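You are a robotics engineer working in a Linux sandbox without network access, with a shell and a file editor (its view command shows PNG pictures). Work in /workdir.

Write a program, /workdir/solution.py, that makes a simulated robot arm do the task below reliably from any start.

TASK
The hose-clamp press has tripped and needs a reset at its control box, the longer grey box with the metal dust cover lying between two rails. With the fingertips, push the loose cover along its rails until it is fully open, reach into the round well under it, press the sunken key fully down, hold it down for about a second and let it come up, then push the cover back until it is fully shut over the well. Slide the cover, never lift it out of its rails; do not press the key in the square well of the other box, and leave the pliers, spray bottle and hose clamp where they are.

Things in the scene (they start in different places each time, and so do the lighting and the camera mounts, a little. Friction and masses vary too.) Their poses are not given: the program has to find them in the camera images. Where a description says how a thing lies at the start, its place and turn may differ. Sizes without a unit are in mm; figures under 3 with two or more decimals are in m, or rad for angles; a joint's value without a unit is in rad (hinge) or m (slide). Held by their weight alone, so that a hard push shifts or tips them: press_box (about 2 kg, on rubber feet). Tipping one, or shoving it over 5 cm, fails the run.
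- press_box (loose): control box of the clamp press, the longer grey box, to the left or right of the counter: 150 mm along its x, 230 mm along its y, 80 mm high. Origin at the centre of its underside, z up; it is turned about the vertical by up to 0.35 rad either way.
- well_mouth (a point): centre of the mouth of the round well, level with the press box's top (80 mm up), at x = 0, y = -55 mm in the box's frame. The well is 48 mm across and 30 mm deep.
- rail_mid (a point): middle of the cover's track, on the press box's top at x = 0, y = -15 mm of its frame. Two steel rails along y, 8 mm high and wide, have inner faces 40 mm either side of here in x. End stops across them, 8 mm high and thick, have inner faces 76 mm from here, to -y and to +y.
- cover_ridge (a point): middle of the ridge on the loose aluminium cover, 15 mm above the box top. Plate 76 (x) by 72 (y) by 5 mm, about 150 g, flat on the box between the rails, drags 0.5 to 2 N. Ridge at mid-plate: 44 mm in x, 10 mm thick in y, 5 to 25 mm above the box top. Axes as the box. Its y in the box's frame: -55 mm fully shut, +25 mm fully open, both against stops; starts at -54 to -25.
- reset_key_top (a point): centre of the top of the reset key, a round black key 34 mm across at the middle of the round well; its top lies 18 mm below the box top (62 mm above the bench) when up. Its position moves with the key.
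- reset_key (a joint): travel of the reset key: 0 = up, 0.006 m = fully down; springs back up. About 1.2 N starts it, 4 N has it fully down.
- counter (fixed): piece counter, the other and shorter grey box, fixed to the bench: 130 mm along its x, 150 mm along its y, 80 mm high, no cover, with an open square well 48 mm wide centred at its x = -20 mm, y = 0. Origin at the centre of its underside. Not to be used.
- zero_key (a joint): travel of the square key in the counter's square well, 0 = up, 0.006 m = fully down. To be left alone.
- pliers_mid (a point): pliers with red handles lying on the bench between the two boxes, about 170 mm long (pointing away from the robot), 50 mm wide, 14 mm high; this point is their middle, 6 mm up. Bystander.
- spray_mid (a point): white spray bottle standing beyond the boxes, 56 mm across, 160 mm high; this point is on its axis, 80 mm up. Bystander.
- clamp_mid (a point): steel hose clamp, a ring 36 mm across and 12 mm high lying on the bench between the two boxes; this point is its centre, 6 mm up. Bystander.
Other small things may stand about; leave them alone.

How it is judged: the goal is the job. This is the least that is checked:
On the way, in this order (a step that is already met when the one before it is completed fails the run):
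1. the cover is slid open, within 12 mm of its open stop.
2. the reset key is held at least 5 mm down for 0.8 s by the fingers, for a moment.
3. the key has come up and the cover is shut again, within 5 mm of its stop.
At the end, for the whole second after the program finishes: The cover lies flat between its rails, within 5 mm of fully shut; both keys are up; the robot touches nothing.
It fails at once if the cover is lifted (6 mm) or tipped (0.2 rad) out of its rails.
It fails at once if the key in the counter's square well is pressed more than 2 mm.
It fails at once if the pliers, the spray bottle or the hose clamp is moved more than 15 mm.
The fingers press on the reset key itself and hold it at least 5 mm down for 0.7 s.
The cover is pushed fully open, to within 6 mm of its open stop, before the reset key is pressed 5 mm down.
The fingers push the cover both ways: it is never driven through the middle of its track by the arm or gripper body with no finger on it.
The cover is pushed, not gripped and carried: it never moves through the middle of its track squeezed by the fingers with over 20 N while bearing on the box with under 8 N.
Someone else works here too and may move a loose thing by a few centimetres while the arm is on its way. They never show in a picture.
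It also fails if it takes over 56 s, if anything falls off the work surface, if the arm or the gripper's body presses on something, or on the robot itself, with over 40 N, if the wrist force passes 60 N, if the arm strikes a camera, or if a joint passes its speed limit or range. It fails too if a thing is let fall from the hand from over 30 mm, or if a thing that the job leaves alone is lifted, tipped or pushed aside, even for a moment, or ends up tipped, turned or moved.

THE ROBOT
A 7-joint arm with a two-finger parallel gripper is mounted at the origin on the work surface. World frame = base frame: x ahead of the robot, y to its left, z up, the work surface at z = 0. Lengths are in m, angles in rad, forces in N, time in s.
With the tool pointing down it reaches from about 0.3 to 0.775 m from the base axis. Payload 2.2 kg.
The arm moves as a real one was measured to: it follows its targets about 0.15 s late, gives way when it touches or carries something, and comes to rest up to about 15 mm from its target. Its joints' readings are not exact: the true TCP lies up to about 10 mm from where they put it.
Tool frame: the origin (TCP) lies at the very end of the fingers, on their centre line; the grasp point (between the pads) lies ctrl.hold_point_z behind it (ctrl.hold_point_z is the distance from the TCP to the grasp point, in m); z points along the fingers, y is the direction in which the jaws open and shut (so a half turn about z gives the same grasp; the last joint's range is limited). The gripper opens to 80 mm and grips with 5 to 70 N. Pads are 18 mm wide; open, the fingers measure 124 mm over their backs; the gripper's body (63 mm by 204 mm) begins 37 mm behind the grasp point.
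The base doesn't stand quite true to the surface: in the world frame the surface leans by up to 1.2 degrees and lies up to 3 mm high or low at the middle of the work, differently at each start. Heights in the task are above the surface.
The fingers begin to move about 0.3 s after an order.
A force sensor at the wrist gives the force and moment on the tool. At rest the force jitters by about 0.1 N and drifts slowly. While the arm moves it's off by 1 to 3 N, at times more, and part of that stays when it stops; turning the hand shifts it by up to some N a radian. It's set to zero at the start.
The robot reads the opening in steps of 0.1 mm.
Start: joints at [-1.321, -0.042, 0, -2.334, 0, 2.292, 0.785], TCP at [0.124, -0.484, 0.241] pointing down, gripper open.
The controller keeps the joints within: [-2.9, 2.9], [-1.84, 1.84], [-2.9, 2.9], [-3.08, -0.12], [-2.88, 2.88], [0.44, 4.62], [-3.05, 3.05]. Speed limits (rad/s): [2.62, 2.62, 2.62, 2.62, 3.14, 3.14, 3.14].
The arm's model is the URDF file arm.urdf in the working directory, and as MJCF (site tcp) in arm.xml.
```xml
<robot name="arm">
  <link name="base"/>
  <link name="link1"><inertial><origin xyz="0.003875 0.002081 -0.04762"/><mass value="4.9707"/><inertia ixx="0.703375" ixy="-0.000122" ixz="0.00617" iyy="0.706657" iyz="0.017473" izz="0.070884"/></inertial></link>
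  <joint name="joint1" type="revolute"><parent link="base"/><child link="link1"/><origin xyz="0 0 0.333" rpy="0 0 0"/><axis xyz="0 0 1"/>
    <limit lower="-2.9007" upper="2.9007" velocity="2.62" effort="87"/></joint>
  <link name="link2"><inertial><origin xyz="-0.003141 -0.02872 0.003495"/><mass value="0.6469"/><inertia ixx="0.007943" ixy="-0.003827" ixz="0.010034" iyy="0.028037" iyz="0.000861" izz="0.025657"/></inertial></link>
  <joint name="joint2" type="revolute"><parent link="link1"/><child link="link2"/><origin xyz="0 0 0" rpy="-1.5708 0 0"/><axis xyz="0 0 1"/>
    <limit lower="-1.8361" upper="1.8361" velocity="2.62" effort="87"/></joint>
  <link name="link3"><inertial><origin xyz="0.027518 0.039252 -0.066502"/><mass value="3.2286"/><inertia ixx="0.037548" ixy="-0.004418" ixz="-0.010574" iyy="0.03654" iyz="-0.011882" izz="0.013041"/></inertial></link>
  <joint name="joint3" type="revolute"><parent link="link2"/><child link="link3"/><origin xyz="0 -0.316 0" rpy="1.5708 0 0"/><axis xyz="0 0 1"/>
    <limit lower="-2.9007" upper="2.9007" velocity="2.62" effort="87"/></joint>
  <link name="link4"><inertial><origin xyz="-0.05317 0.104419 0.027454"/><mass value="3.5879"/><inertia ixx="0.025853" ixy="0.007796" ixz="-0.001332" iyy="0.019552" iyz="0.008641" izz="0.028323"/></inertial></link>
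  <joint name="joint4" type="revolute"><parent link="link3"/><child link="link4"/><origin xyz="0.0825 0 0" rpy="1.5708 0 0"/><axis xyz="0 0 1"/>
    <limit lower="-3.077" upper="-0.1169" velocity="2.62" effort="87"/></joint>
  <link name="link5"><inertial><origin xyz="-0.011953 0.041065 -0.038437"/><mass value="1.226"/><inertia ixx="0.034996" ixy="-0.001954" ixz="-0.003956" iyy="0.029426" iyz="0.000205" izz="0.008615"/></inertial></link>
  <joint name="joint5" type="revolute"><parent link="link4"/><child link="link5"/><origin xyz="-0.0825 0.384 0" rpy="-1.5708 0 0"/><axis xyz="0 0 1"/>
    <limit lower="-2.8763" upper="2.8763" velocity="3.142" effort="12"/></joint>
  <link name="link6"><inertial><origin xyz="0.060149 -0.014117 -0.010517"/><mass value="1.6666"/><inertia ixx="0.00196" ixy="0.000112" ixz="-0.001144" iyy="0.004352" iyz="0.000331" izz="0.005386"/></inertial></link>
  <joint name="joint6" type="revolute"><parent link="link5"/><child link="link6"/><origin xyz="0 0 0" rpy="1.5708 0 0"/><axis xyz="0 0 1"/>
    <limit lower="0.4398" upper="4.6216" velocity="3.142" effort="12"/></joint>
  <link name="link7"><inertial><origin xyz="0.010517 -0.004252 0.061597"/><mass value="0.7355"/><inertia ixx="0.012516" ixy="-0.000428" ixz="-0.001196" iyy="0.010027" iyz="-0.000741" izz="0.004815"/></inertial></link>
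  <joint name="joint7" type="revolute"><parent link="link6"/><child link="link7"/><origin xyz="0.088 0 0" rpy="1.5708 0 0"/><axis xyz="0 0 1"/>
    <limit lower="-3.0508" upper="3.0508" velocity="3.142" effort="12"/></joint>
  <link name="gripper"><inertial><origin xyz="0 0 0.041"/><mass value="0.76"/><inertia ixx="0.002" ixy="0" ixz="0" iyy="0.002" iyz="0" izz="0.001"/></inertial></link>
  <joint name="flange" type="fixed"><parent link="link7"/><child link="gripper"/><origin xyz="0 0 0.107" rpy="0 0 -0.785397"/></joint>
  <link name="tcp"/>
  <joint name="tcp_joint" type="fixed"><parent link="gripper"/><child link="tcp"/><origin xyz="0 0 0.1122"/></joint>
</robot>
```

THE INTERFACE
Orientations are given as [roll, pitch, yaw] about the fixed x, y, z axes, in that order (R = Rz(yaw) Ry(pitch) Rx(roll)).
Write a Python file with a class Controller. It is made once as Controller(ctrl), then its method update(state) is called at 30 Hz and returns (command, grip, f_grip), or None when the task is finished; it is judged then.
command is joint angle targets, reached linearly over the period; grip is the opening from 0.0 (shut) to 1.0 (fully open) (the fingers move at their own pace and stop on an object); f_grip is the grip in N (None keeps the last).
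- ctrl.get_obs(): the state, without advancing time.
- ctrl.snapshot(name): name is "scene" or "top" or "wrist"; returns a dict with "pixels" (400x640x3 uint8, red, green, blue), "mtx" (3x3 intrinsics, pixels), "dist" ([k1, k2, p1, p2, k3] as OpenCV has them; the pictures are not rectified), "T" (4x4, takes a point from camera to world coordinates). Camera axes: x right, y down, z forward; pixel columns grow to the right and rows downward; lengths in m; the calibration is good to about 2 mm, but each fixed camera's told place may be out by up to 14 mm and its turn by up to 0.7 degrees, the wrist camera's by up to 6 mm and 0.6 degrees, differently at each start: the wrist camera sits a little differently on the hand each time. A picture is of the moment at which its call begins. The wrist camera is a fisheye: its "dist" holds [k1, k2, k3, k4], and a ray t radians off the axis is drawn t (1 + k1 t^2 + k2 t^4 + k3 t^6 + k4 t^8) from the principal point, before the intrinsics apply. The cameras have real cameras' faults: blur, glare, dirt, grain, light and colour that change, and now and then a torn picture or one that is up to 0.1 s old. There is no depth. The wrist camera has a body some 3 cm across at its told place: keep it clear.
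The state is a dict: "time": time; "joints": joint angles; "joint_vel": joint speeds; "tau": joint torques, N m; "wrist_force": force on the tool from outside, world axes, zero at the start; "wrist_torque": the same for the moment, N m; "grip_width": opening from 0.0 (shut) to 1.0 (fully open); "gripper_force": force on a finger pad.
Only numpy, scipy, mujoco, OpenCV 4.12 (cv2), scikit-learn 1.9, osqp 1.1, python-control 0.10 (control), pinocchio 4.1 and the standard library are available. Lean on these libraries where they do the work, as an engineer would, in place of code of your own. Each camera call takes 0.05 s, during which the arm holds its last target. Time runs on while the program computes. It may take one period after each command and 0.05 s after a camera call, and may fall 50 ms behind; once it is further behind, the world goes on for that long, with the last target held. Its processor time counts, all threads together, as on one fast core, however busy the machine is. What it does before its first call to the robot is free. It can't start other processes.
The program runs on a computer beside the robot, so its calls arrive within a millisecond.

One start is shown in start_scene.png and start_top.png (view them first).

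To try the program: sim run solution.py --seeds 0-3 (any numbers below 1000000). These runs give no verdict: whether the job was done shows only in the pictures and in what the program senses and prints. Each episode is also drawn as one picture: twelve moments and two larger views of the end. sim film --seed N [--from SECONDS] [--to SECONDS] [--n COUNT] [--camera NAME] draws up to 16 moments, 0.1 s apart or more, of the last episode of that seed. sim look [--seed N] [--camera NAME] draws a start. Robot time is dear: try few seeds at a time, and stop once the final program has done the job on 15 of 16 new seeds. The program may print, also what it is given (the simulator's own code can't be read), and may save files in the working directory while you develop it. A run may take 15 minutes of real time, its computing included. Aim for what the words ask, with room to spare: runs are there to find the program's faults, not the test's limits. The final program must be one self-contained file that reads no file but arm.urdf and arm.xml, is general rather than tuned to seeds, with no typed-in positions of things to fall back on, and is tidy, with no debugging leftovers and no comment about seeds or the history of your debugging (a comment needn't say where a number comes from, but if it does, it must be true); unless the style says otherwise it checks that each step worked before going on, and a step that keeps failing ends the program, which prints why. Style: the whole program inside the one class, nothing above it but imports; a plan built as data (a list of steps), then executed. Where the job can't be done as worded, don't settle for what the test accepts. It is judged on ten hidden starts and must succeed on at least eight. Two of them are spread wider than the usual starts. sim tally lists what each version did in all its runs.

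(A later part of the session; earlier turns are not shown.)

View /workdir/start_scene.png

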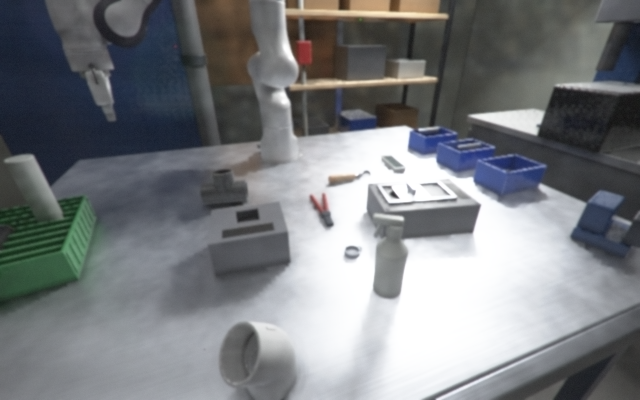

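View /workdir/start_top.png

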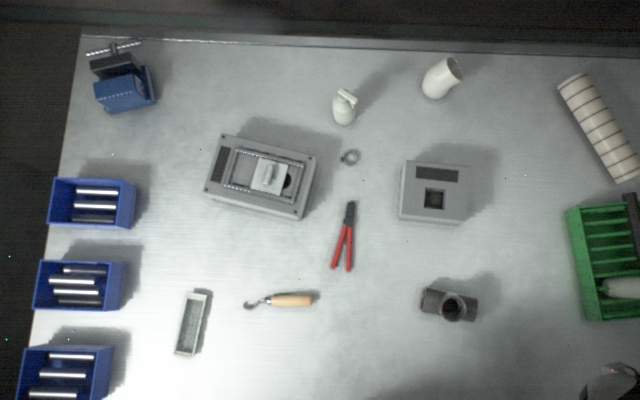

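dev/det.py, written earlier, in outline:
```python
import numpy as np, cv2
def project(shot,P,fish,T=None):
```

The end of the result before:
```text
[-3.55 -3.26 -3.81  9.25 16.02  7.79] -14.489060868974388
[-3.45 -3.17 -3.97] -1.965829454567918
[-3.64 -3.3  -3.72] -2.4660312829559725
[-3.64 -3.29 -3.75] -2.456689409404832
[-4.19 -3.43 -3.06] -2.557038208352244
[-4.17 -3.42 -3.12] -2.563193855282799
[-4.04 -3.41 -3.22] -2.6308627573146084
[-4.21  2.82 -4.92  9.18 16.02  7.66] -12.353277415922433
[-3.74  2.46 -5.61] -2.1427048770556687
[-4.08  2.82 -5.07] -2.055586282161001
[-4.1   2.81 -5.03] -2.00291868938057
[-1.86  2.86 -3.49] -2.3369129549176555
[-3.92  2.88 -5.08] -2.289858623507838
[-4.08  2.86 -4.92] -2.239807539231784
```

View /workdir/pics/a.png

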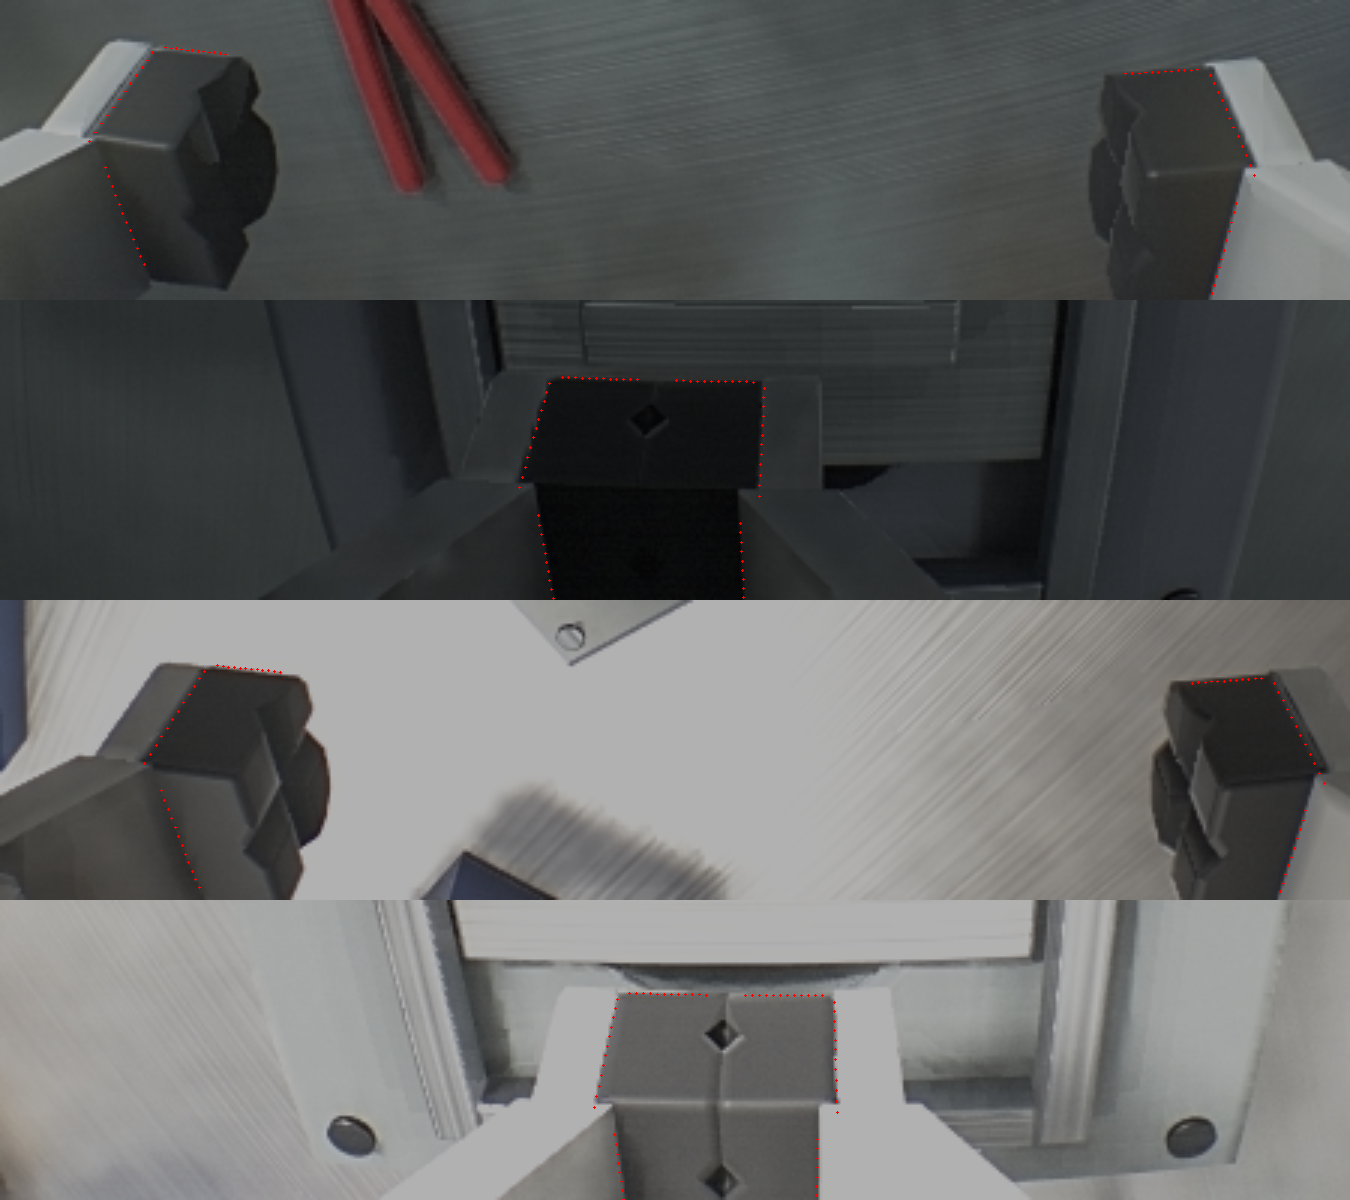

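```bash
cd /workdir; cat > dev/box.py <<'E'
import pickle,glob,cv2,numpy as np,sys
sys.path.insert(0,'dev');from det import project
from scipy.optimize import differential_evolution as de, minimize
from scipy.spatial.transform import Rotation as Rot
np.set_printoptions(precision=2,suppress=True,linewidth=160)
def grads(s,b):
    g=cv2.GaussianBlur(np.log(s['pixels'].astype('f4').mean(2)+10),(0,0),b)
    return np.dstack([cv2.Sobel(g,-1,1,0),cv2.Sobel(g,-1,0,1)])/8
def rect(hx,y0,y1,z):
    c=np.array([(-hx,y0,z),(hx,y0,z),(hx,y1,z),(-hx,y1,z)],float);o=[]
    for a,b in zip(c,np.roll(c,1,0)):
        n=int(np.linalg.norm(a-b)/12);o.append(np.linspace(a,b,n*4+2)[1:-1].reshape(n,4,3))
    return np.concatenate(o)
E=np.concatenate([rect(75,-115,115,0),rect(48,-99,69,8),rect(40,-91,61,8),rect(45,81,105,0)])*1e-3
out=[]
for f in sorted(glob.glob('data/p1*')):
    log,shots,(x,y,yaw)=pickle.load(open(f,'rb'));row=[];p=np.array([x*1e3,y*1e3,80,0,0,yaw*1e3])
    for k,(_,st,s) in enumerate(shots[1:7]):
        def sc(p,G):
            uv=project(s,E@Rot.from_euler('xyz',p[3:]*1e-3).as_matrix().T+p[:3]*1e-3,True);tn=uv[:,-1]-uv[:,0];n=np.c_[-tn[:,1],tn[:,0]];n/=np.linalg.norm(n,axis=1)[:,None]
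            return -np.arcsinh(abs((cv2.remap(G,uv.astype('f4'),None,1)*n[:,None]).sum(-1).mean(1))/.02).sum()
        w=np.array([25,25,15,35,35,50]) if k==0 else np.array([12,12,6,25,25,25])
        r=de(sc,np.c_[p-w,p+w],args=(grads(s,1.2),),seed=0,popsize=20,maxiter=200,tol=1e-3,polish=False);print(r.x,r.fun)
        if k<3:p=r.x
        if k in(0,1,2):
            X,Y=np.meshgrid(np.arange(-90,90,1/3),np.arange(130,-130,-1/3));P=np.stack([X,Y,X*0],-1)*1e-3
            uv=project(s,P@Rot.from_euler('xyz',p[3:]*1e-3).as_matrix().T+p[:3]*1e-3,True).astype('f4')
            im=cv2.remap(s['pixels'][...,::-1],uv,None,2);im=(255*(im/180.)**.7).clip(0,255).astype('u1')
            for a,b in[(-45,81),(45,81),(45,105),(-45,105),(66,106),(-66,106),(66,-106),(-66,-106),(75,115),(-75,-115),(75,-115),(-75,115),(0,-79)]:cv2.circle(im,((a+90)*3,(130-b)*3),2,(0,0,255),-1)
            row.append(im)
    out.append(np.hstack(row))
cv2.imwrite('pics/a.png',np.vstack(out))
E
python dev/box.py
```

View /workdir/pics/a.png

```text
[ 478.82 -105.42   86.17    7.08   -1.12  305.08] -349.6372272102045
[ 478.56 -114.19   87.61  -11.61   23.73  306.67] -329.81530656109226
[ 478.83 -111.75   87.17  -11.13   22.97  308.23] -289.22161710876554
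[ 478.87 -111.05   86.26  -15.31   21.6   311.67] -209.33170546314008
[ 475.74 -102.01   85.8   -16.71   17.79  311.02] -175.31351671339925
[ 479.13 -108.46   86.47    7.96    4.97  314.12] -151.5627729998376
[ 628.01  238.94   91.34   22.58  -14.53 -350.15] -365.6221044444299
[ 631.29  231.6    90.25   -2.38   10.14 -346.98] -260.4783246881926
[ 631.56  232.89   90.02   -4.21   31.91 -347.49] -221.57057797108655
[ 630.62  234.45   91.48    5.23    7.52 -346.88] -141.02362092098895
[ 629.41  227.01   86.64   10.15    6.99 -338.68] -124.60343272510636
[ 631.17  236.07   92.14   20.5     6.97 -347.64] -129.60821271164977
```

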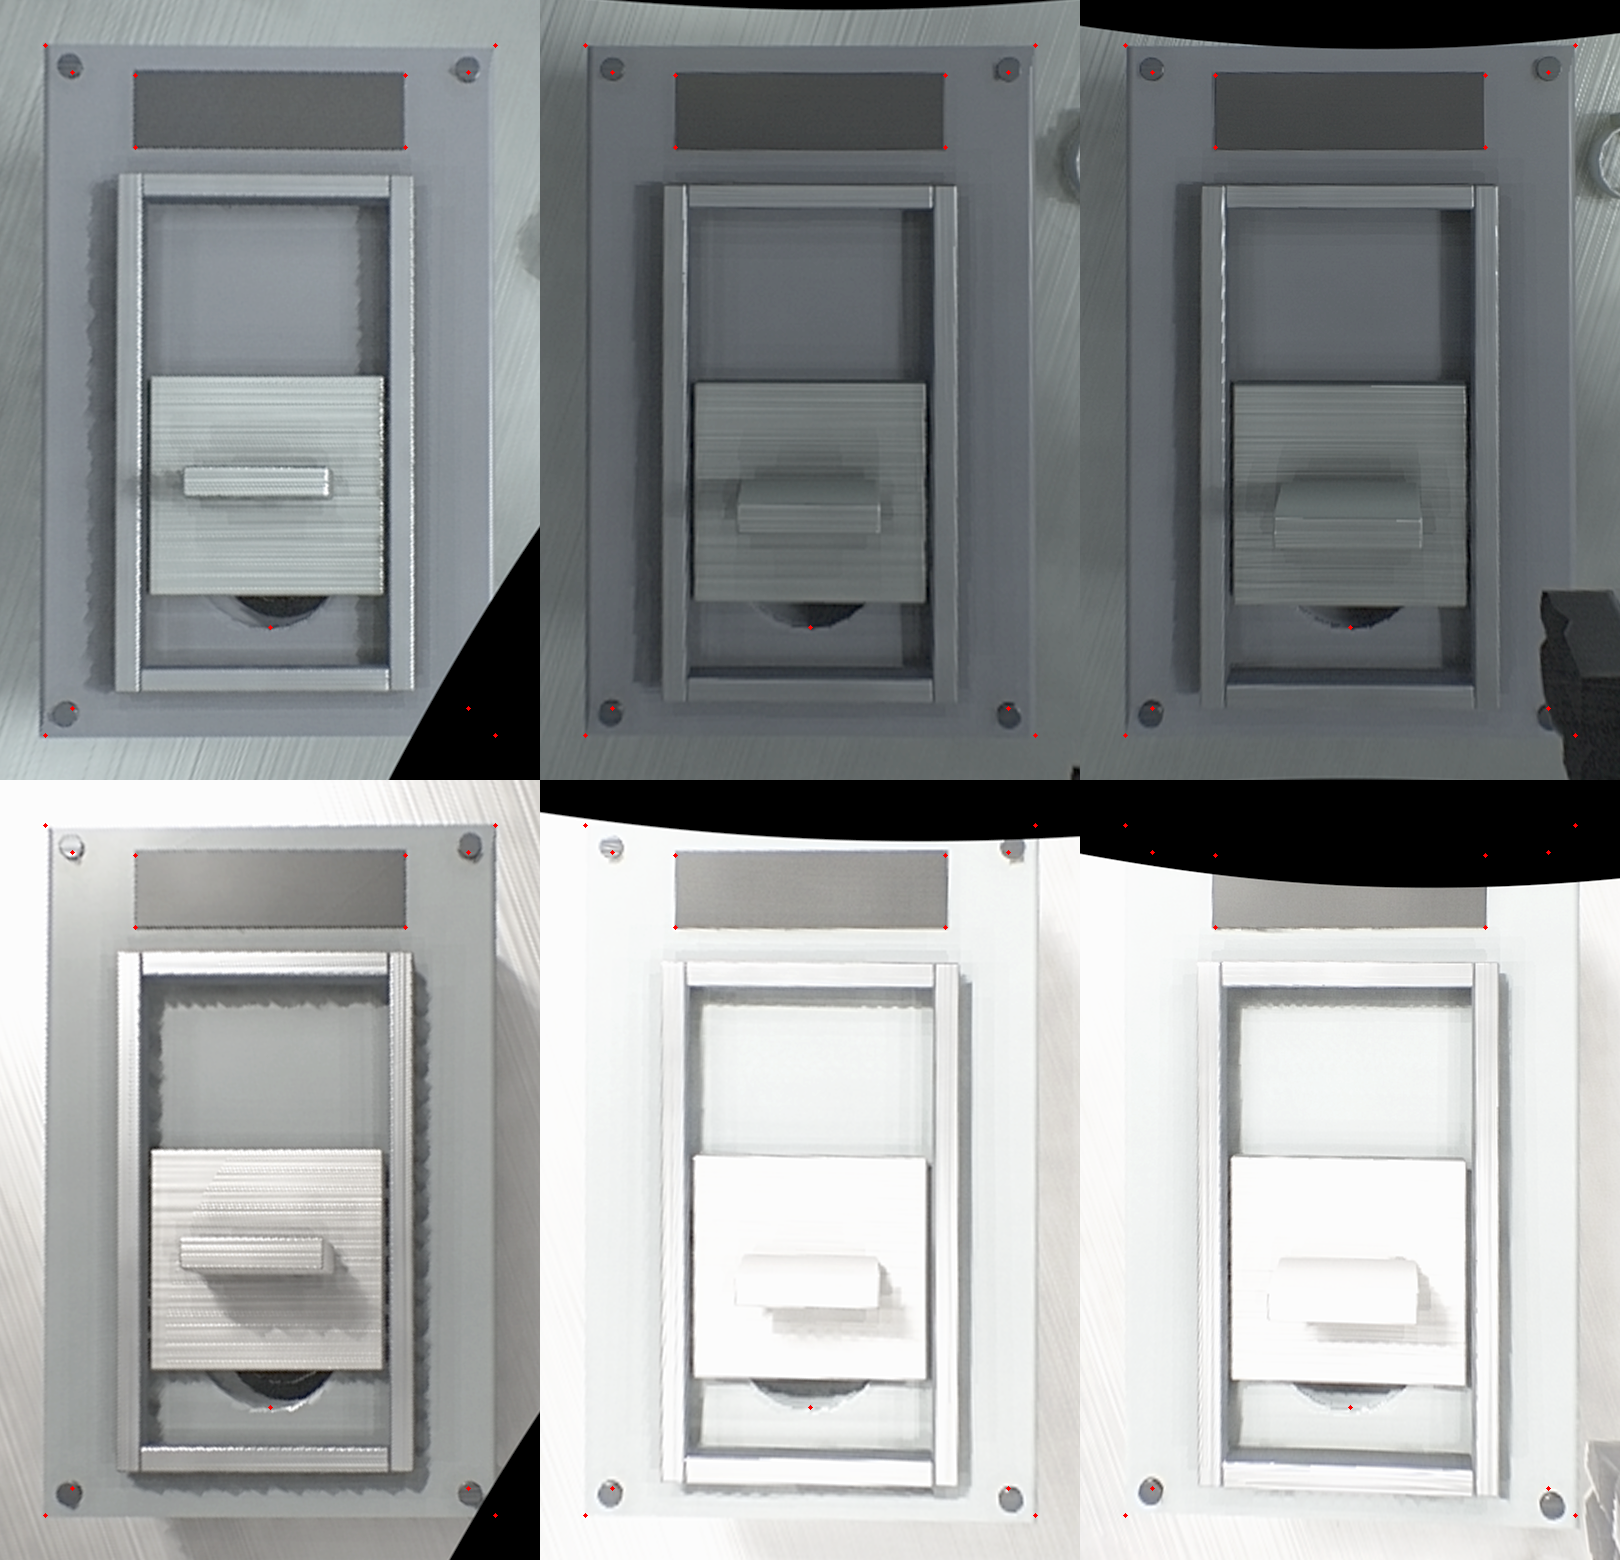

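```bash
cd /workdir; cat > solution.py <<'E'
from collections import deque

import cv2
import mujoco
import numpy as np
from scipy.optimize import differential_evolution
from scipy.spatial.transform import Rotation


class Controller:
    """Resets the press: slides its cover open, presses the key, slides the cover shut.

    The top camera finds the box roughly. The wrist camera then fits edge models of
    the box, the cover and the finger pads, so that the fingertips are placed against
    the box as both appear in one camera. All pushing is done with shut fingers.

    The "box frame" has the press box's axes and its origin at the centre of its top.
    Steps are generators: they yield once per control period and raise RuntimeError
    when a check fails.
    """

    DT = 1 / 30
    LAG_TICKS = 5
    MAX_TRIES = 3
    LAST_RETRY_TIME = 47.0

    # The press box, in the box frame. Rectangles are (half x, y from, y to, z).
    BOX_HEIGHT = 0.080
    OUTLINE = (0.075, -0.115, 0.115, 0.0)
    RAILS_OUTER = (0.048, -0.099, 0.069, 0.008)
    RAILS_INNER = (0.040, -0.091, 0.061, 0.008)
    LABEL = (0.045, 0.080, 0.106, 0.0005)
    SCREW_X, SCREW_Y, SCREW_Z, SCREW_RADIUS = 0.067, 0.107, 0.0015, 0.004
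    WELL_Y, WELL_RADIUS = -0.055, 0.024
    KEY_DOWN_Z = -0.024
    COVER_SHUT, COVER_OPEN = -0.055, 0.025

    # The cover, about the middle of its underside.
    PLATE = (0.038, -0.036, 0.036, 0.005)
    RIDGE = (0.022, -0.005, 0.005, 0.025)

    # The hand in the box frame: jaws across the track, so that the gripper's body
    # clears the ridge, and the camera on the side of the open stop.
    HAND = np.array([[0.0, 1, 0], [1, 0, 0], [0, 0, -1]])
    PAD_HALF_WIDTH = 0.009
    PUSH_OFFSET = 0.014  # TCP to the middle of the ridge when they touch
    PUSH_Z = 0.012
    HOVER_Z = 0.042
    TRAVEL_Z = 0.33  # above the bench
    SURVEY_POINT = (0.0, 0.0, 0.17)
    INSPECT_POINT = (0.0, -0.020, 0.090)

    COVER_TOLERANCE = 0.003
    BUMP_FORCE = 7.0
    STOP_FORCE = 5.0
    PRESS_FORCE = 8.0
    HOLD_TIME = 0.9

    def __init__(self, ctrl):
        self.ctrl = ctrl
        cv2.setNumThreads(1)
        self.model = mujoco.MjModel.from_xml_path("arm.xml")
        self.data = mujoco.MjData(self.model)
        self.box_edges = self.make_box_edges()
        self.cover_edges = np.concatenate(
            [self.rectangle_edges(self.PLATE, 1), self.rectangle_edges(self.RIDGE, 0)]
        )

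        # (name, step, its arguments, the step to go back to if it fails)
        self.plan = [
            ("find the box", self.find_box, (), "find the box"),
            ("fly over the box", self.fly_over_box, (), "find the box"),
            ("locate the fingertips", self.locate_fingertips, (), "locate the fingertips"),
            ("survey the box", self.survey_box, (), "survey the box"),
            ("open the cover", self.slide_cover, (self.COVER_OPEN,), "survey the box"),
            ("press the key", self.press_key, (), "survey the box"),
            ("shut the cover", self.slide_cover, (self.COVER_SHUT,), "survey the box"),
        ]
        self.repeated_steps = ("survey the box", "open the cover")

        self.state = ctrl.get_obs()
        self.command = np.array(self.state["joints"])
        self.grip = 1.0
        self.goal = self.tool_pose(self.command)
        self.past_goals = deque([self.goal], maxlen=self.LAG_TICKS)
        self.trim = np.zeros(6)
        self.forces = deque([np.zeros(3)], maxlen=8)
        self.camera_shift = np.zeros(3)
        self.finger_views = []
        self.box = None
        self.cover_y = None
        self.key_pressed = False
        self.routine = self.execute()

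    def update(self, state):
        self.state = state
        self.forces.append(np.array(state["wrist_force"]))
        try:
            next(self.routine)
        except StopIteration:
            return None
        return self.command, self.grip, 20.0

    def execute(self):
        """Runs the plan, going back after a failed step and giving up if it keeps failing."""
        names = [step[0] for step in self.plan]
        failures = dict.fromkeys(names, 0)
        index = 0
        while index < len(self.plan):
            name, step, args, fallback = self.plan[index]
            if self.key_pressed and name in ("open the cover", "press the key"):
                index += 1
                continue
            try:
                yield from step(*args)
                index += 1
            except RuntimeError as error:
                failures[name] += 1
                print(f"{self.state['time']:.1f} s: could not {name}: {error}")
                yield from self.lift_clear()
                if failures[name] >= self.MAX_TRIES:
                    print(f"Giving up: '{name}' failed {failures[name]} times.")
                    return
                if self.state["time"] > self.LAST_RETRY_TIME:
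                    print(f"Giving up: no time left to {name} again.")
                    return
                index = names.index(fallback)
        print("The key was pressed and the cover is shut.")

    # ------------------------------------------------------------------ steps

    def find_box(self):
        yield from self.wait(0.1)
        self.finger_views.append(self.take_picture("wrist"))
        view = self.take_picture("top")
        self.box, score = self.search_box(view, (0.2, 0.9), (-0.55, 0.55), self.BOX_HEIGHT)
        if score < 0.3:
            raise RuntimeError(f"no press box in the top picture (score {score:.2f})")

    def fly_over_box(self):
        raised = self.goal.copy()
        raised[2, 3] = self.TRAVEL_Z
        yield from self.move(raised, speed=0.2)
        yield from self.swing(self.hand_at(self.SURVEY_POINT))
        yield from self.settle(0.004)

    def locate_fingertips(self):
        """Corrects the wrist camera's told place from where it sees the open pads."""
        self.finger_views.append(self.take_picture("wrist"))
        sightings = [(v, self.pad_edges(v["opening"]), v["tool"]) for v in self.finger_views]
        shift, contrast = self.align(sightings, [0.009, 0.009, 0.009, 0, 0, 0], passes=3)
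        self.camera_shift = -shift[:3, 3]
        if contrast < 1.0:
            yield from self.move(self.goal @ self.pose([0.02, 0.02, 0, 0, 0, 0]))
            raise RuntimeError(f"the finger pads do not show (contrast {contrast:.2f})")
        self.grip = 0.0

    def survey_box(self):
        """Finds the box afresh from above, since it may have been moved."""
        yield from self.move(self.hand_at(self.SURVEY_POINT), speed=0.15)
        yield from self.settle(0.004)
        view = self.take_picture("wrist")
        x, y, z = self.box[:3, 3]
        box, score = self.search_box(view, (x - 0.1, x + 0.1), (y - 0.1, y + 0.1), z)
        if score < 0.25:
            raise RuntimeError(f"no press box under the hand (score {score:.2f})")
        self.box = box
        self.fit_box(view, [0.008, 0.008, 0.016, 0.04, 0.04, 0.05])
        yield from self.inspect()

    def slide_cover(self, stop_y):
        """Pushes the ridge until the cover meets the stop, then checks it from above."""
        if abs(self.cover_y - stop_y) < self.COVER_TOLERANCE:
            return
        if self.state["grip_width"] > 0.03:
            raise RuntimeError("the fingers have not shut")
        way = np.sign(stop_y - self.cover_y)
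        start_y = self.cover_y - way * (self.PUSH_OFFSET + 0.008)
        end_y = stop_y - way * self.PUSH_OFFSET

        yield from self.move(self.hand_at((0, start_y, self.HOVER_Z)))
        yield from self.settle(0.002)
        if (yield from self.feel((0, start_y, self.PUSH_Z), 0.04, self.BUMP_FORCE)):
            raise RuntimeError("the fingers met something on the way down to the ridge")
        yield from self.settle(0.002)

        bias = self.force_bias()
        jammed = yield from self.feel(
            (0, end_y - way * 0.005, self.PUSH_Z), 0.04, self.BUMP_FORCE, bias
        )
        if not jammed:
            yield from self.feel((0, end_y + way * 0.006, self.PUSH_Z), 0.01, self.STOP_FORCE, bias)
        # Leave the ridge before rising, or friction would lift the cover.
        clear_y = self.fingertip()[1] - way * 0.009
        yield from self.move(self.hand_at((0, clear_y, self.PUSH_Z)), speed=0.04)
        yield from self.settle(0.003)
        yield from self.move(self.hand_at((0, clear_y, self.HOVER_Z)))

        yield from self.inspect()
        if abs(self.cover_y - stop_y) > self.COVER_TOLERANCE:
            raise RuntimeError(f"the cover is {1000 * abs(self.cover_y - stop_y):.0f} mm from its stop")

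    def press_key(self):
        mouth = (0, self.WELL_Y, 0.022)
        yield from self.move(self.hand_at(mouth))
        yield from self.settle(0.002)
        yield from self.look(lambda view: self.fit_box(view, [0.005, 0.005, 0.004, 0, 0, 0.015]))
        yield from self.move(self.hand_at(mouth))
        yield from self.settle(0.001)

        bias = self.force_bias()
        if (yield from self.feel((0, self.WELL_Y, -0.010), 0.025, self.BUMP_FORCE, bias)):
            raise RuntimeError("the fingers met the rim of the well")
        bottom = (0, self.WELL_Y, self.KEY_DOWN_Z - 0.008)
        if not (yield from self.feel(bottom, 0.012, self.PRESS_FORCE, bias)):
            raise RuntimeError("no key was felt in the well")

        up = self.box[:3, 2]
        held = []
        for _ in range(round(self.HOLD_TIME / self.DT)):
            held.append((self.force() - bias) @ up)
            self.trim[:3] += up * np.clip(held[-1] - self.PRESS_FORCE, -4, 4) * 0.002 * self.DT
            yield from self.tick(self.goal, gain=0)
        short = self.fingertip()[2] - self.KEY_DOWN_Z
        if short > 0.003 or min(held) < 5.0:
            raise RuntimeError(
                f"the key was not held down ({1000 * short:.1f} mm short, {min(held):.1f} N)"
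            )
        self.key_pressed = True
        yield from self.move(self.hand_at((0, self.WELL_Y, self.HOVER_Z)), speed=0.05)

    def inspect(self):
        """Measures the box and the cover from a pose that shows the whole track."""

        def measure(view):
            self.fit_box(view, [0.007, 0.007, 0.006, 0.02, 0.02, 0.02])
            self.fit_cover(view)

        yield from self.move(self.hand_at(self.INSPECT_POINT))
        yield from self.settle(0.004)
        yield from self.look(measure)

    def look(self, measure):
        """Applies a measurement to a wrist picture, taking another if it is a bad one."""
        for tries_left in (2, 1, 0):
            try:
                return measure(self.take_picture("wrist"))
            except RuntimeError:
                if not tries_left:
                    raise
            yield from self.wait(0.1)

    def lift_clear(self):
        if self.box is not None and self.fingertip()[2] < self.HOVER_Z - 0.005:
            x, y, _ = self.fingertip()
            yield from self.move(self.hand_at((x, y, self.HOVER_Z)), speed=0.05)

    # ----------------------------------------------------------------- motion

    @staticmethod
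    def pose(twist):
        """The 4x4 pose of a translation and a rotation vector."""
        matrix = np.eye(4)
        matrix[:3, :3] = Rotation.from_rotvec(twist[3:]).as_matrix()
        matrix[:3, 3] = twist[:3]
        return matrix

    @staticmethod
    def difference(target, start):
        """The translation and rotation vector, in world axes, from one pose to another."""
        turn = Rotation.from_matrix(target[:3, :3] @ start[:3, :3].T).as_rotvec()
        return np.r_[target[:3, 3] - start[:3, 3], turn]

    def displaced(self, start, twist):
        result = self.pose(twist)
        result[:3, :3] = result[:3, :3] @ start[:3, :3]
        result[:3, 3] += start[:3, 3]
        return result

    def hand_at(self, point):
        """The tool pose that puts the fingertips at a point of the box frame."""
        local = np.eye(4)
        local[:3, :3] = self.HAND
        local[:3, 3] = point
        return self.box @ local

    def fingertip(self):
        """Where the fingertips are in the box frame."""
        return (np.linalg.inv(self.box) @ self.tool_pose(self.state["joints"]))[:3, 3]

    def tool_pose(self, joints):
        self.data.qpos[:] = joints
        mujoco.mj_kinematics(self.model, self.data)
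        matrix = np.eye(4)
        matrix[:3, :3] = self.data.site("tcp").xmat.reshape(3, 3)
        matrix[:3, 3] = self.data.site("tcp").xpos
        return matrix

    def solve_joints(self, target):
        """Inverse kinematics from the last command, with joint 3 left where it is."""
        joints = self.command.copy()
        free = [0, 1, 3, 4, 5, 6]
        jacobian = np.zeros((6, 7))
        for _ in range(40):
            error = self.difference(target, self.tool_pose(joints))
            if np.abs(error).max() < 1e-5:
                break
            mujoco.mj_comPos(self.model, self.data)
            mujoco.mj_jacSite(self.model, self.data, jacobian[:3], jacobian[3:], 0)
            part = jacobian[:, free]
            step = np.linalg.solve(part.T @ part + 1e-4 * np.eye(6), part.T @ error)
            joints[free] += step * min(1.0, 0.3 / np.abs(step).max())
        limits = self.model.jnt_range
        return np.clip(joints, limits[:, 0] + 0.05, limits[:, 1] - 0.05)

    def tick(self, goal, gain=1.0):
        """One control period. An integral trim cancels the arm's friction and sag."""
        error = self.difference(self.past_goals[0], self.tool_pose(self.state["joints"]))
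        self.trim += gain * np.repeat([4.0, 1.5], 3) * np.clip(error, -0.03, 0.03) * self.DT
        limit = np.repeat([0.025, 0.04], 3)
        self.trim = np.clip(self.trim, -limit, limit)
        self.goal = goal
        self.past_goals.append(goal)
        joints = self.solve_joints(self.displaced(goal, self.trim))
        self.command = self.command + np.clip(joints - self.command, -2.2 * self.DT, 2.2 * self.DT)
        yield

    def ramp(self, duration):
        """Smooth progress from 0 to 1, one value per period."""
        phase = np.linspace(0, 1, max(2, round(duration / self.DT)) + 1)[1:]
        return (1 - np.cos(np.pi * phase)) / 2

    def wait(self, duration):
        for _ in range(round(duration / self.DT)):
            yield from self.tick(self.goal)

    def move(self, target, speed=0.09):
        """A straight move at the given mean speed."""
        start = self.goal
        twist = self.difference(target, start)
        length = max(np.linalg.norm(twist[:3]), 0.1 * np.linalg.norm(twist[3:]))
        for progress in self.ramp(length / speed + min(0.2, 20 * length)):
            yield from self.tick(self.displaced(start, twist * progress), gain=0.5)

    def swing(self, target):
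        """A long move, straight in joint space."""
        start = self.command
        travel = self.solve_joints(target) - start
        for progress in self.ramp(max(1.0, np.abs(travel).max() / 0.85)):
            self.command = start + travel * progress
            yield
        self.trim[:] = 0
        self.goal = target
        self.past_goals.extend([target] * self.LAG_TICKS)
        for _ in range(self.LAG_TICKS):
            yield

    def settle(self, tolerance, timeout=1.5):
        """Waits until the hand is nearly still and within the tolerance of its goal."""
        places = deque(maxlen=4)
        for _ in range(round(timeout / self.DT)):
            yield from self.tick(self.goal)
            places.append(self.tool_pose(self.state["joints"])[:3, 3])
            miss = np.linalg.norm(places[-1] - self.goal[:3, 3])
            still = len(places) == 4 and np.linalg.norm(places[-1] - places[0]) < 0.0005
            if still and miss < tolerance:
                return
        if miss > tolerance + 0.003:
            raise RuntimeError(f"the arm rests {1000 * miss:.0f} mm from its goal")

    def force(self):
        return np.mean(list(self.forces)[-2:], axis=0)

    def force_bias(self):
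        return np.mean(self.forces, axis=0)

    def feel(self, point, speed, limit, bias=None):
        """Moves to a point of the box frame; stops and returns True if resisted by the limit."""
        bias = self.force_bias() if bias is None else bias
        start = self.goal
        twist = self.difference(self.hand_at(point), start)
        length = np.linalg.norm(twist[:3])
        for progress in np.linspace(0, 1, round(length / speed / self.DT) + 2)[1:]:
            yield from self.tick(self.displaced(start, twist * progress))
            if (bias - self.force()) @ twist[:3] / length > limit:
                self.rest_here()
                return True
        return False

    def rest_here(self):
        """Makes the present place the goal, without a jump in the command."""
        offset = self.goal[:3, 3] - self.tool_pose(self.state["joints"])[:3, 3]
        self.goal = self.displaced(self.goal, np.r_[-offset, 0, 0, 0])
        self.trim[:3] += offset
        self.past_goals.extend([self.goal] * self.LAG_TICKS)

    # ----------------------------------------------------------------- vision

    def take_picture(self, name):
        """A snapshot with its log-brightness gradient and the hand's state."""
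        state = self.ctrl.get_obs()
        view = dict(self.ctrl.snapshot(name))
        view["fisheye"] = name == "wrist"
        view["tool"] = self.tool_pose(state["joints"])
        view["opening"] = 0.08 * state["grip_width"]
        view["told"] = np.array(view["T"])
        view["grey"] = np.log(view["pixels"].astype(np.float32).mean(axis=2) + 10)
        smooth = cv2.GaussianBlur(view["grey"], (0, 0), 1.1)
        view["gradient"] = np.dstack([cv2.Sobel(smooth, -1, 1, 0), cv2.Sobel(smooth, -1, 0, 1)]) / 8
        return view

    def project(self, view, points, frame):
        """The pixels of points given in a frame whose world pose is `frame`."""
        camera = np.array(view["T"])
        if view["fisheye"]:
            camera[:3, 3] += view["tool"][:3, :3] @ self.camera_shift
        relative = np.linalg.inv(camera) @ frame
        seen = points.reshape(-1, 1, 3) @ relative[:3, :3].T + relative[:3, 3]
        lens = cv2.fisheye if view["fisheye"] else cv2
        pixels, _ = lens.projectPoints(seen, np.zeros(3), np.zeros(3), view["mtx"], view["dist"])
        return pixels.reshape(points.shape[:-1] + (2,))

    def in_sight(self, view, pixels):
        """Which pixels are inside the picture and not behind the fingers."""
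        height, width = view["grey"].shape
        u, v = pixels[..., 0], pixels[..., 1]
        seen = (u > 3) & (u < width - 4) & (v > 3) & (v < height - 4)
        if view["fisheye"]:
            for side in (-1, 1):
                ends = [side * (view["opening"] / 2 + y) for y in (-0.002, 0.016)]
                tips = np.array([[self.PAD_HALF_WIDTH + 0.001, y, 0] for y in ends])
                tips = self.project(view, tips, view["tool"])
                below = v - tips[:, 1].min()
                seen &= (below < 0) | (u < tips[:, 0].min() - below) | (u > tips[:, 0].max() + below)
        return seen

    def search_box(self, view, x_range, y_range, height):
        """Template search over place and turn in a picture rectified onto the box's top."""
        cell, reach = 0.002, 72
        margin = cell * reach
        xs = np.arange(x_range[0] - margin, x_range[1] + margin, 4 * cell)
        ys = np.arange(y_range[0] - margin, y_range[1] + margin, 4 * cell)
        grid = np.stack(np.meshgrid(xs, ys, [height + 0.002], indexing="ij"), axis=-1)[:, :, 0]
        coarse = self.project(view, grid, np.eye(4)).astype(np.float32)
        pixels = cv2.resize(coarse, None, fx=4, fy=4, interpolation=cv2.INTER_LINEAR)
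        corner = np.array([xs[0], ys[0]]) - 1.5 * cell
        flat = cv2.remap(cv2.medianBlur(view["grey"], 3), pixels, None, cv2.INTER_LINEAR)
        flat = cv2.GaussianBlur(flat, (0, 0), 0.8)
        seen = cv2.erode(self.in_sight(view, pixels).astype(np.uint8), np.ones((5, 5), np.uint8))
        slope = (cv2.Sobel(flat, -1, 0, 1) + 1j * cv2.Sobel(flat, -1, 1, 0)) * seen / 8
        # Squaring the gradient's direction makes light-dark and dark-light edges alike.
        field = slope**2 / ((np.abs(slope) + 0.02) * (np.abs(slope) + 1e-9))
        shape = [cv2.getOptimalDFTSize(n) for n in field.shape]
        spectrum = np.fft.fft2(field.astype(np.complex64), shape)

        outlines = (self.OUTLINE, self.RAILS_OUTER, self.RAILS_INNER, self.LABEL, self.LABEL)
        edges = np.concatenate([self.rectangle_edges(outline, 0) for outline in outlines])
        points = (edges[..., 0] + 1j * edges[..., 1]).ravel()
        normals = (edges[..., 3] + 1j * edges[..., 4]).ravel()
        best = (-np.inf, None)
        for yaw in np.arange(-0.6, 0.61, 0.04):
            turned = points * np.exp(1j * yaw) / cell
            template = np.zeros(shape, np.complex64)
            cells = np.rint(turned.real).astype(int), np.rint(turned.imag).astype(int)
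            np.add.at(template, cells, (normals * np.exp(1j * yaw)) ** 2 / len(points))
            scores = np.fft.ifft2(spectrum * np.fft.fft2(template).conj()).real
            scores = scores[reach : field.shape[0] - reach, reach : field.shape[1] - reach]
            if scores.max() > best[0]:
                peak = np.array(np.unravel_index(scores.argmax(), scores.shape))
                best = (scores.max(), np.r_[corner + (peak + reach) * cell, height, 0, 0, yaw])
        return self.pose(best[1]), best[0]

    # An edge model is an array of pieces, each of four samples, each sample being
    # (point, outward normal, shade). Shade is 1 where the inside is usually the
    # brighter side, -1 where it is the darker one and 0 where it may be either.

    @staticmethod
    def line_edges(start, end, normal, shade, piece=0.012):
        count = max(1, round(np.linalg.norm(np.subtract(end, start)) / piece))
        points = np.linspace(start, end, 4 * count + 2)[1:-1]
        return np.c_[points, np.tile([*normal, shade], (len(points), 1))].reshape(count, 4, 7)

    def rectangle_edges(self, rectangle, shade):
        x, low, high, z = rectangle
        sides = [
            ((-x, low, z), (x, low, z), (0, -1, 0)),
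            ((-x, high, z), (x, high, z), (0, 1, 0)),
            ((-x, low, z), (-x, high, z), (-1, 0, 0)),
            ((x, low, z), (x, high, z), (1, 0, 0)),
        ]
        return np.concatenate([self.line_edges(*side, shade) for side in sides])

    @staticmethod
    def circle_edges(centre, radius, count, shade):
        angles = np.linspace(0, 2 * np.pi, 4 * count, endpoint=False)
        normals = np.c_[np.cos(angles), np.sin(angles), 0 * angles]
        samples = np.c_[centre + radius * normals, normals, np.full(len(angles), shade)]
        return samples.reshape(count, 4, 7)

    def make_box_edges(self):
        parts = [
            self.rectangle_edges(self.OUTLINE, 0),
            self.rectangle_edges(self.RAILS_OUTER, 1),
            self.rectangle_edges(self.RAILS_INNER, -1),
            self.rectangle_edges(self.LABEL, -1),
        ]
        for x in (-self.SCREW_X, self.SCREW_X):
            for y in (-self.SCREW_Y, self.SCREW_Y):
                parts.append(self.circle_edges((x, y, self.SCREW_Z), self.SCREW_RADIUS, 4, -1))
        return np.concatenate(parts)

    def pad_edges(self, opening):
        """The outline of the two black pads in the tool frame, on the camera's side."""
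        x, thickness, length, root = self.PAD_HALF_WIDTH, 0.0092, 0.016, 0.0077
        parts = []
        for side in (-1, 1):
            face, back, neck = (side * (opening / 2 + y) for y in (0.001, thickness, root))
            lines = [
                ((x, face, 0), (x, back, 0), (0, 0, 1)),
                ((x, back, 0), (x, back, 0.002 - length), (0, side, 0)),
                ((0.008, neck, -length), (-0.004, neck, -length), (0, side, 0)),
            ]
            parts += [self.line_edges(*line, -1, piece=0.004) for line in lines]
        return np.concatenate(parts)

    def edge_scorer(self, view, edges, frame, check_sight):
        """Returns a function giving each piece's edge strength for small twists of the frame."""
        pixels = self.project(view, edges[..., :3], frame)
        if check_sight:
            seen = self.in_sight(view, pixels).all(axis=1)
            edges, pixels = edges[seen], pixels[seen]
        if not len(edges):
            raise RuntimeError("the box is out of the wrist camera's sight")
        points, outward, shade = edges[..., :3], edges[..., 3:6], edges[:, 0, 6]
        normals = np.gradient(pixels, axis=1)[..., ::-1] * [1, -1]
        outside = self.project(view, points + 1e-4 * outward, frame) - pixels
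        normals *= np.sign((normals * outside).sum(axis=-1, keepdims=True))
        normals /= np.linalg.norm(normals, axis=-1, keepdims=True) + 1e-12
        normals = normals.reshape(-1, 2).astype(np.float32)
        nudged = [self.project(view, points, frame @ self.pose(1e-4 * axis)) for axis in np.eye(6)]
        jacobian = ((np.array(nudged) - pixels) / 1e-4).reshape(6, -1).astype(np.float32)
        origin = pixels.ravel().astype(np.float32)
        if_darker = np.where(shade > 0, 0.3, 1.0).astype(np.float32)
        if_brighter = np.where(shade < 0, 0.3, 1.0).astype(np.float32)

        def strengths(twists):
            moved = (origin + twists.astype(np.float32) @ jacobian).reshape(len(twists), -1, 2)
            slope = cv2.remap(view["gradient"], moved, None, cv2.INTER_LINEAR)
            across = slope[..., 0] * normals[:, 0] + slope[..., 1] * normals[:, 1]
            across = sum(across[:, k::4] for k in range(4)) / 4
            return np.log1p(np.abs(across) / 0.015) * np.where(across > 0, if_darker, if_brighter)

        return strengths

    def align(self, sightings, spans, passes=2, check_sight=False):
        """Finds the move of an edge model, within the spans, that best fits the pictures.

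        Sightings are (view, edges, frame). Returns the move as a pose in the model's
        frame and the mean edge strength reached.
        """
        spans = np.array(spans, float)
        free = spans > 0
        total = np.zeros(6)
        for reach in 0.3 ** np.arange(passes):
            scorers = [
                self.edge_scorer(view, edges, frame @ self.pose(total), check_sight)
                for view, edges, frame in sightings
            ]

            def strengths(shares):
                twists = np.zeros((shares.shape[1], 6))
                twists[:, free] = shares.T * spans[free]
                return np.hstack([scorer(twists) for scorer in scorers])

            def cost(shares):
                stray = shares.T + total[free] / spans[free]
                return 3.0 * (stray**2).sum(axis=1) - strengths(shares).sum(axis=1)

            best = differential_evolution(
                cost, [(-reach, reach)] * free.sum(), popsize=24 if reach == 1 else 10,
                maxiter=45, tol=1e-3, rng=0, polish=False, vectorized=True, updating="deferred",
            ).x
            contrast = strengths(best[:, None]).mean()
            total[free] += best * spans[free]
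        return self.pose(total), contrast

    def fit_box(self, view, spans):
        edges = self.box_edges
        if self.cover_y is not None and self.cover_y > self.COVER_OPEN - 0.01:
            well = self.circle_edges((0, self.WELL_Y, 0), self.WELL_RADIUS, 24, -1)
            edges = np.concatenate([edges, well])
        move, contrast = self.align([(view, edges, self.box)], spans, check_sight=True)
        if contrast < 0.5:
            raise RuntimeError(f"the box is not where it was expected (contrast {contrast:.2f})")
        self.box = self.box @ move

    def fit_cover(self, view):
        """Scans the track for the cover, then refines its place and its play in the rails."""
        places = np.arange(self.COVER_SHUT, self.COVER_OPEN + 0.001, 0.004)
        offsets = np.array(
            [
                (x, y, 0, 0, 0, yaw)
                for x in (-0.001, 0, 0.001)
                for y in np.arange(-0.002, 0.002, 0.0005)
                for yaw in np.arange(-0.04, 0.041, 0.01)
            ]
        )
        best = (-np.inf, None)
        for y in places:
            frame = self.box @ self.pose([0, y, 0, 0, 0, 0])
            scores = self.edge_scorer(view, self.cover_edges, frame, True)(offsets)
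            scores = scores.sum(axis=1) / len(self.cover_edges)
            if scores.max() > best[0]:
                best = (scores.max(), y + offsets[scores.argmax(), 1])
        if best[0] < 0.4:
            raise RuntimeError(f"the cover does not show (contrast {best[0]:.2f})")
        self.cover_y = best[1]
E
cat > dev/wrap.py <<'E'


_C=Controller
class Controller(_C):
    def __init__(s,c):
        s.views=[];s.log=[];s.ev=[];np.set_printoptions(precision=1,suppress=True,linewidth=170)
        super().__init__(c)
    def P(s,*a): print('%.1f'%s.ctrl.get_obs()['time'],*a)
    def take_picture(s,n):
        v=super().take_picture(n);s.views.append({k:v[k] for k in v if k not in('grey','gradient')});s.views[-1]['time']=s.state['time'];return v
    def search_box(s,*a):
        r=super().search_box(*a);s.P('search %.2f'%r[1],s.difference(r[0],np.eye(4))*1e3);s.views[-1]['search']=r;return r
    def align(s,sg,sp,**k):
        r=super().align(sg,sp,**k);s.P('align %.2f'%r[1],s.difference(r[0],np.eye(4))*1e3)
        s.views[-1].setdefault('fits',[]).append((sg[-1][1],sg[-1][2],sg[-1][2]@r[0],sp));return r
    def fit_cover(s,v):
        super().fit_cover(v);s.P('cover %.1f'%(s.cover_y*1e3));s.views[-1]['cover']=s.cover_y
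    def feel(s,p,v,l,b=None):
        b=s.force_bias() if b is None else b
        r=yield from super().feel(p,v,l,b);s.P('  feel',np.array(p)*1e3,r,s.fingertip()*1e3,(s.force()-b)@s.box[:3,:3]);return r
    def update(s,st):
        r=super().update(st)
        if s.box is not None:s.log.append(np.r_[st['time'],s.fingertip()*1e3,(np.linalg.inv(s.box)@s.goal)[:3,3]*1e3,st['wrist_force']@s.box[:3,:3],s.trim*1e3,st['joints']])
        if r is None:
            import pickle
            n='%d_%d'%tuple(s.views[1]['T'][:2,3]*1e4);print('data',n)
            pickle.dump((s.views,np.array(s.log),s.camera_shift),open('/workdir/data/r_%s.pkl'%n,'wb'))
        return r
E
cat > dev/off.py <<'E'
import pickle,glob,cv2,numpy as np,sys,time
sys.path.insert(0,'.');from solution import Controller
np.set_printoptions(precision=1,suppress=True,linewidth=160)
class F:
    def get_obs(s):return s.o
    def snapshot(s,n):return s.v
for f in sorted(glob.glob('data/p1*')):
    log,shots,_=pickle.load(open(f,'rb'));c=F();c.o=shots[0][1];C=Controller(c)
    def V(i,n='wrist'):c.o,c.v=shots[i][1:];return C.take_picture(n)
    D=lambda T:C.difference(T,np.eye(4))*1e3
    t=time.time();C.box,s=C.search_box(V(0,'top'),(.2,.9),(-.55,.55),.08);print(D(C.box),s,time.time()-t)
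    t=time.time();m,s=C.align([(v,C.pad_edges(v['opening']),v['tool']) for v in(V(1),V(2))],[.009]*3+[0]*3,passes=3);print(D(m),s,time.time()-t);C.camera_shift=-m[:3,3]
    x,y,z=C.box[:3,3];t=time.time();C.box,s=C.search_box(V(2),(x-.1,x+.1),(y-.1,y+.1),z);print(D(C.box),s,time.time()-t)
    a=C.align
    def al(*x,**k):r=a(*x,**k);print('   c',r[1]);return r
    C.align=al
    for i,sp in[(2,[.008,.008,.016,.04,.04,.05]),(3,[.007,.007,.006,.02,.02,.02]),(4,[.005,.005,.004,0,0,.015]),(1,[.007,.007,.006,.03,.03,.03])]:
        t=time.time();v=V(i);C.fit_box(v,sp);t1=time.time();C.fit_cover(v);print(i,D(C.box),C.cover_y,t1-t,time.time()-t1)
E
OMP_NUM_THREADS=1 python dev/off.py
```

```text
[469. -81.  80.   0.   0. 320.] 0.6179943 0.5478363037109375
[-3.5 -3.2 -4.   0.   0.   0. ] 2.285317 0.07845401763916016
[ 478. -110.   80.    0.    0.  280.] 0.6984022 0.09294366836547852
   c 1.9576997
2 [ 480.4 -110.    83.1  -19.9   24.1  306.5] -0.03250000000000002 0.1598033905029297 0.03029322624206543
   c 1.9493363
3 [ 480.7 -107.4   83.   -18.2   20.2  309.1] -0.03200000000000002 0.12120270729064941 0.03397631645202637
   c 1.9581848
4 [ 480.7 -106.2   82.3  -18.2   20.3  311.3] -0.03250000000000002 0.06822729110717773 0.03583836555480957
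   c 2.1387146
1 [ 480.9 -109.1   82.6  -14.8   30.6  306.7] -0.03300000000000002 0.13954615592956543 0.03596019744873047
[ 637.  247.   80.    0.    0. -360.] 0.5254126 0.5771017074584961
[-4.1  2.8 -5.   0.   0.   0. ] 2.1605387 0.07772374153137207
[ 628.  236.   80.    0.    0. -360.] 0.52391225 0.08541488647460938
   c 1.7491068
2 [ 630.6  236.5   85.3   -7.3   20.8 -350.8] -0.03100000000000002 0.18700242042541504 0.04833507537841797
   c 1.5523148
3 [ 630.4  238.    85.2    1.8   24.7 -346.3] -0.03100000000000002 0.12054944038391113 0.035051584243774414
   c 1.3801677
4 [ 629.5  235.8   83.5    1.8   24.7 -345.5] -0.028000000000000025 0.07342743873596191 0.03453397750854492
   c 2.138158
1 [ 632.8  237.4   86.4   18.5  -11.8 -349.3] -0.03000000000000002 0.18913912773132324 0.03626227378845215
```

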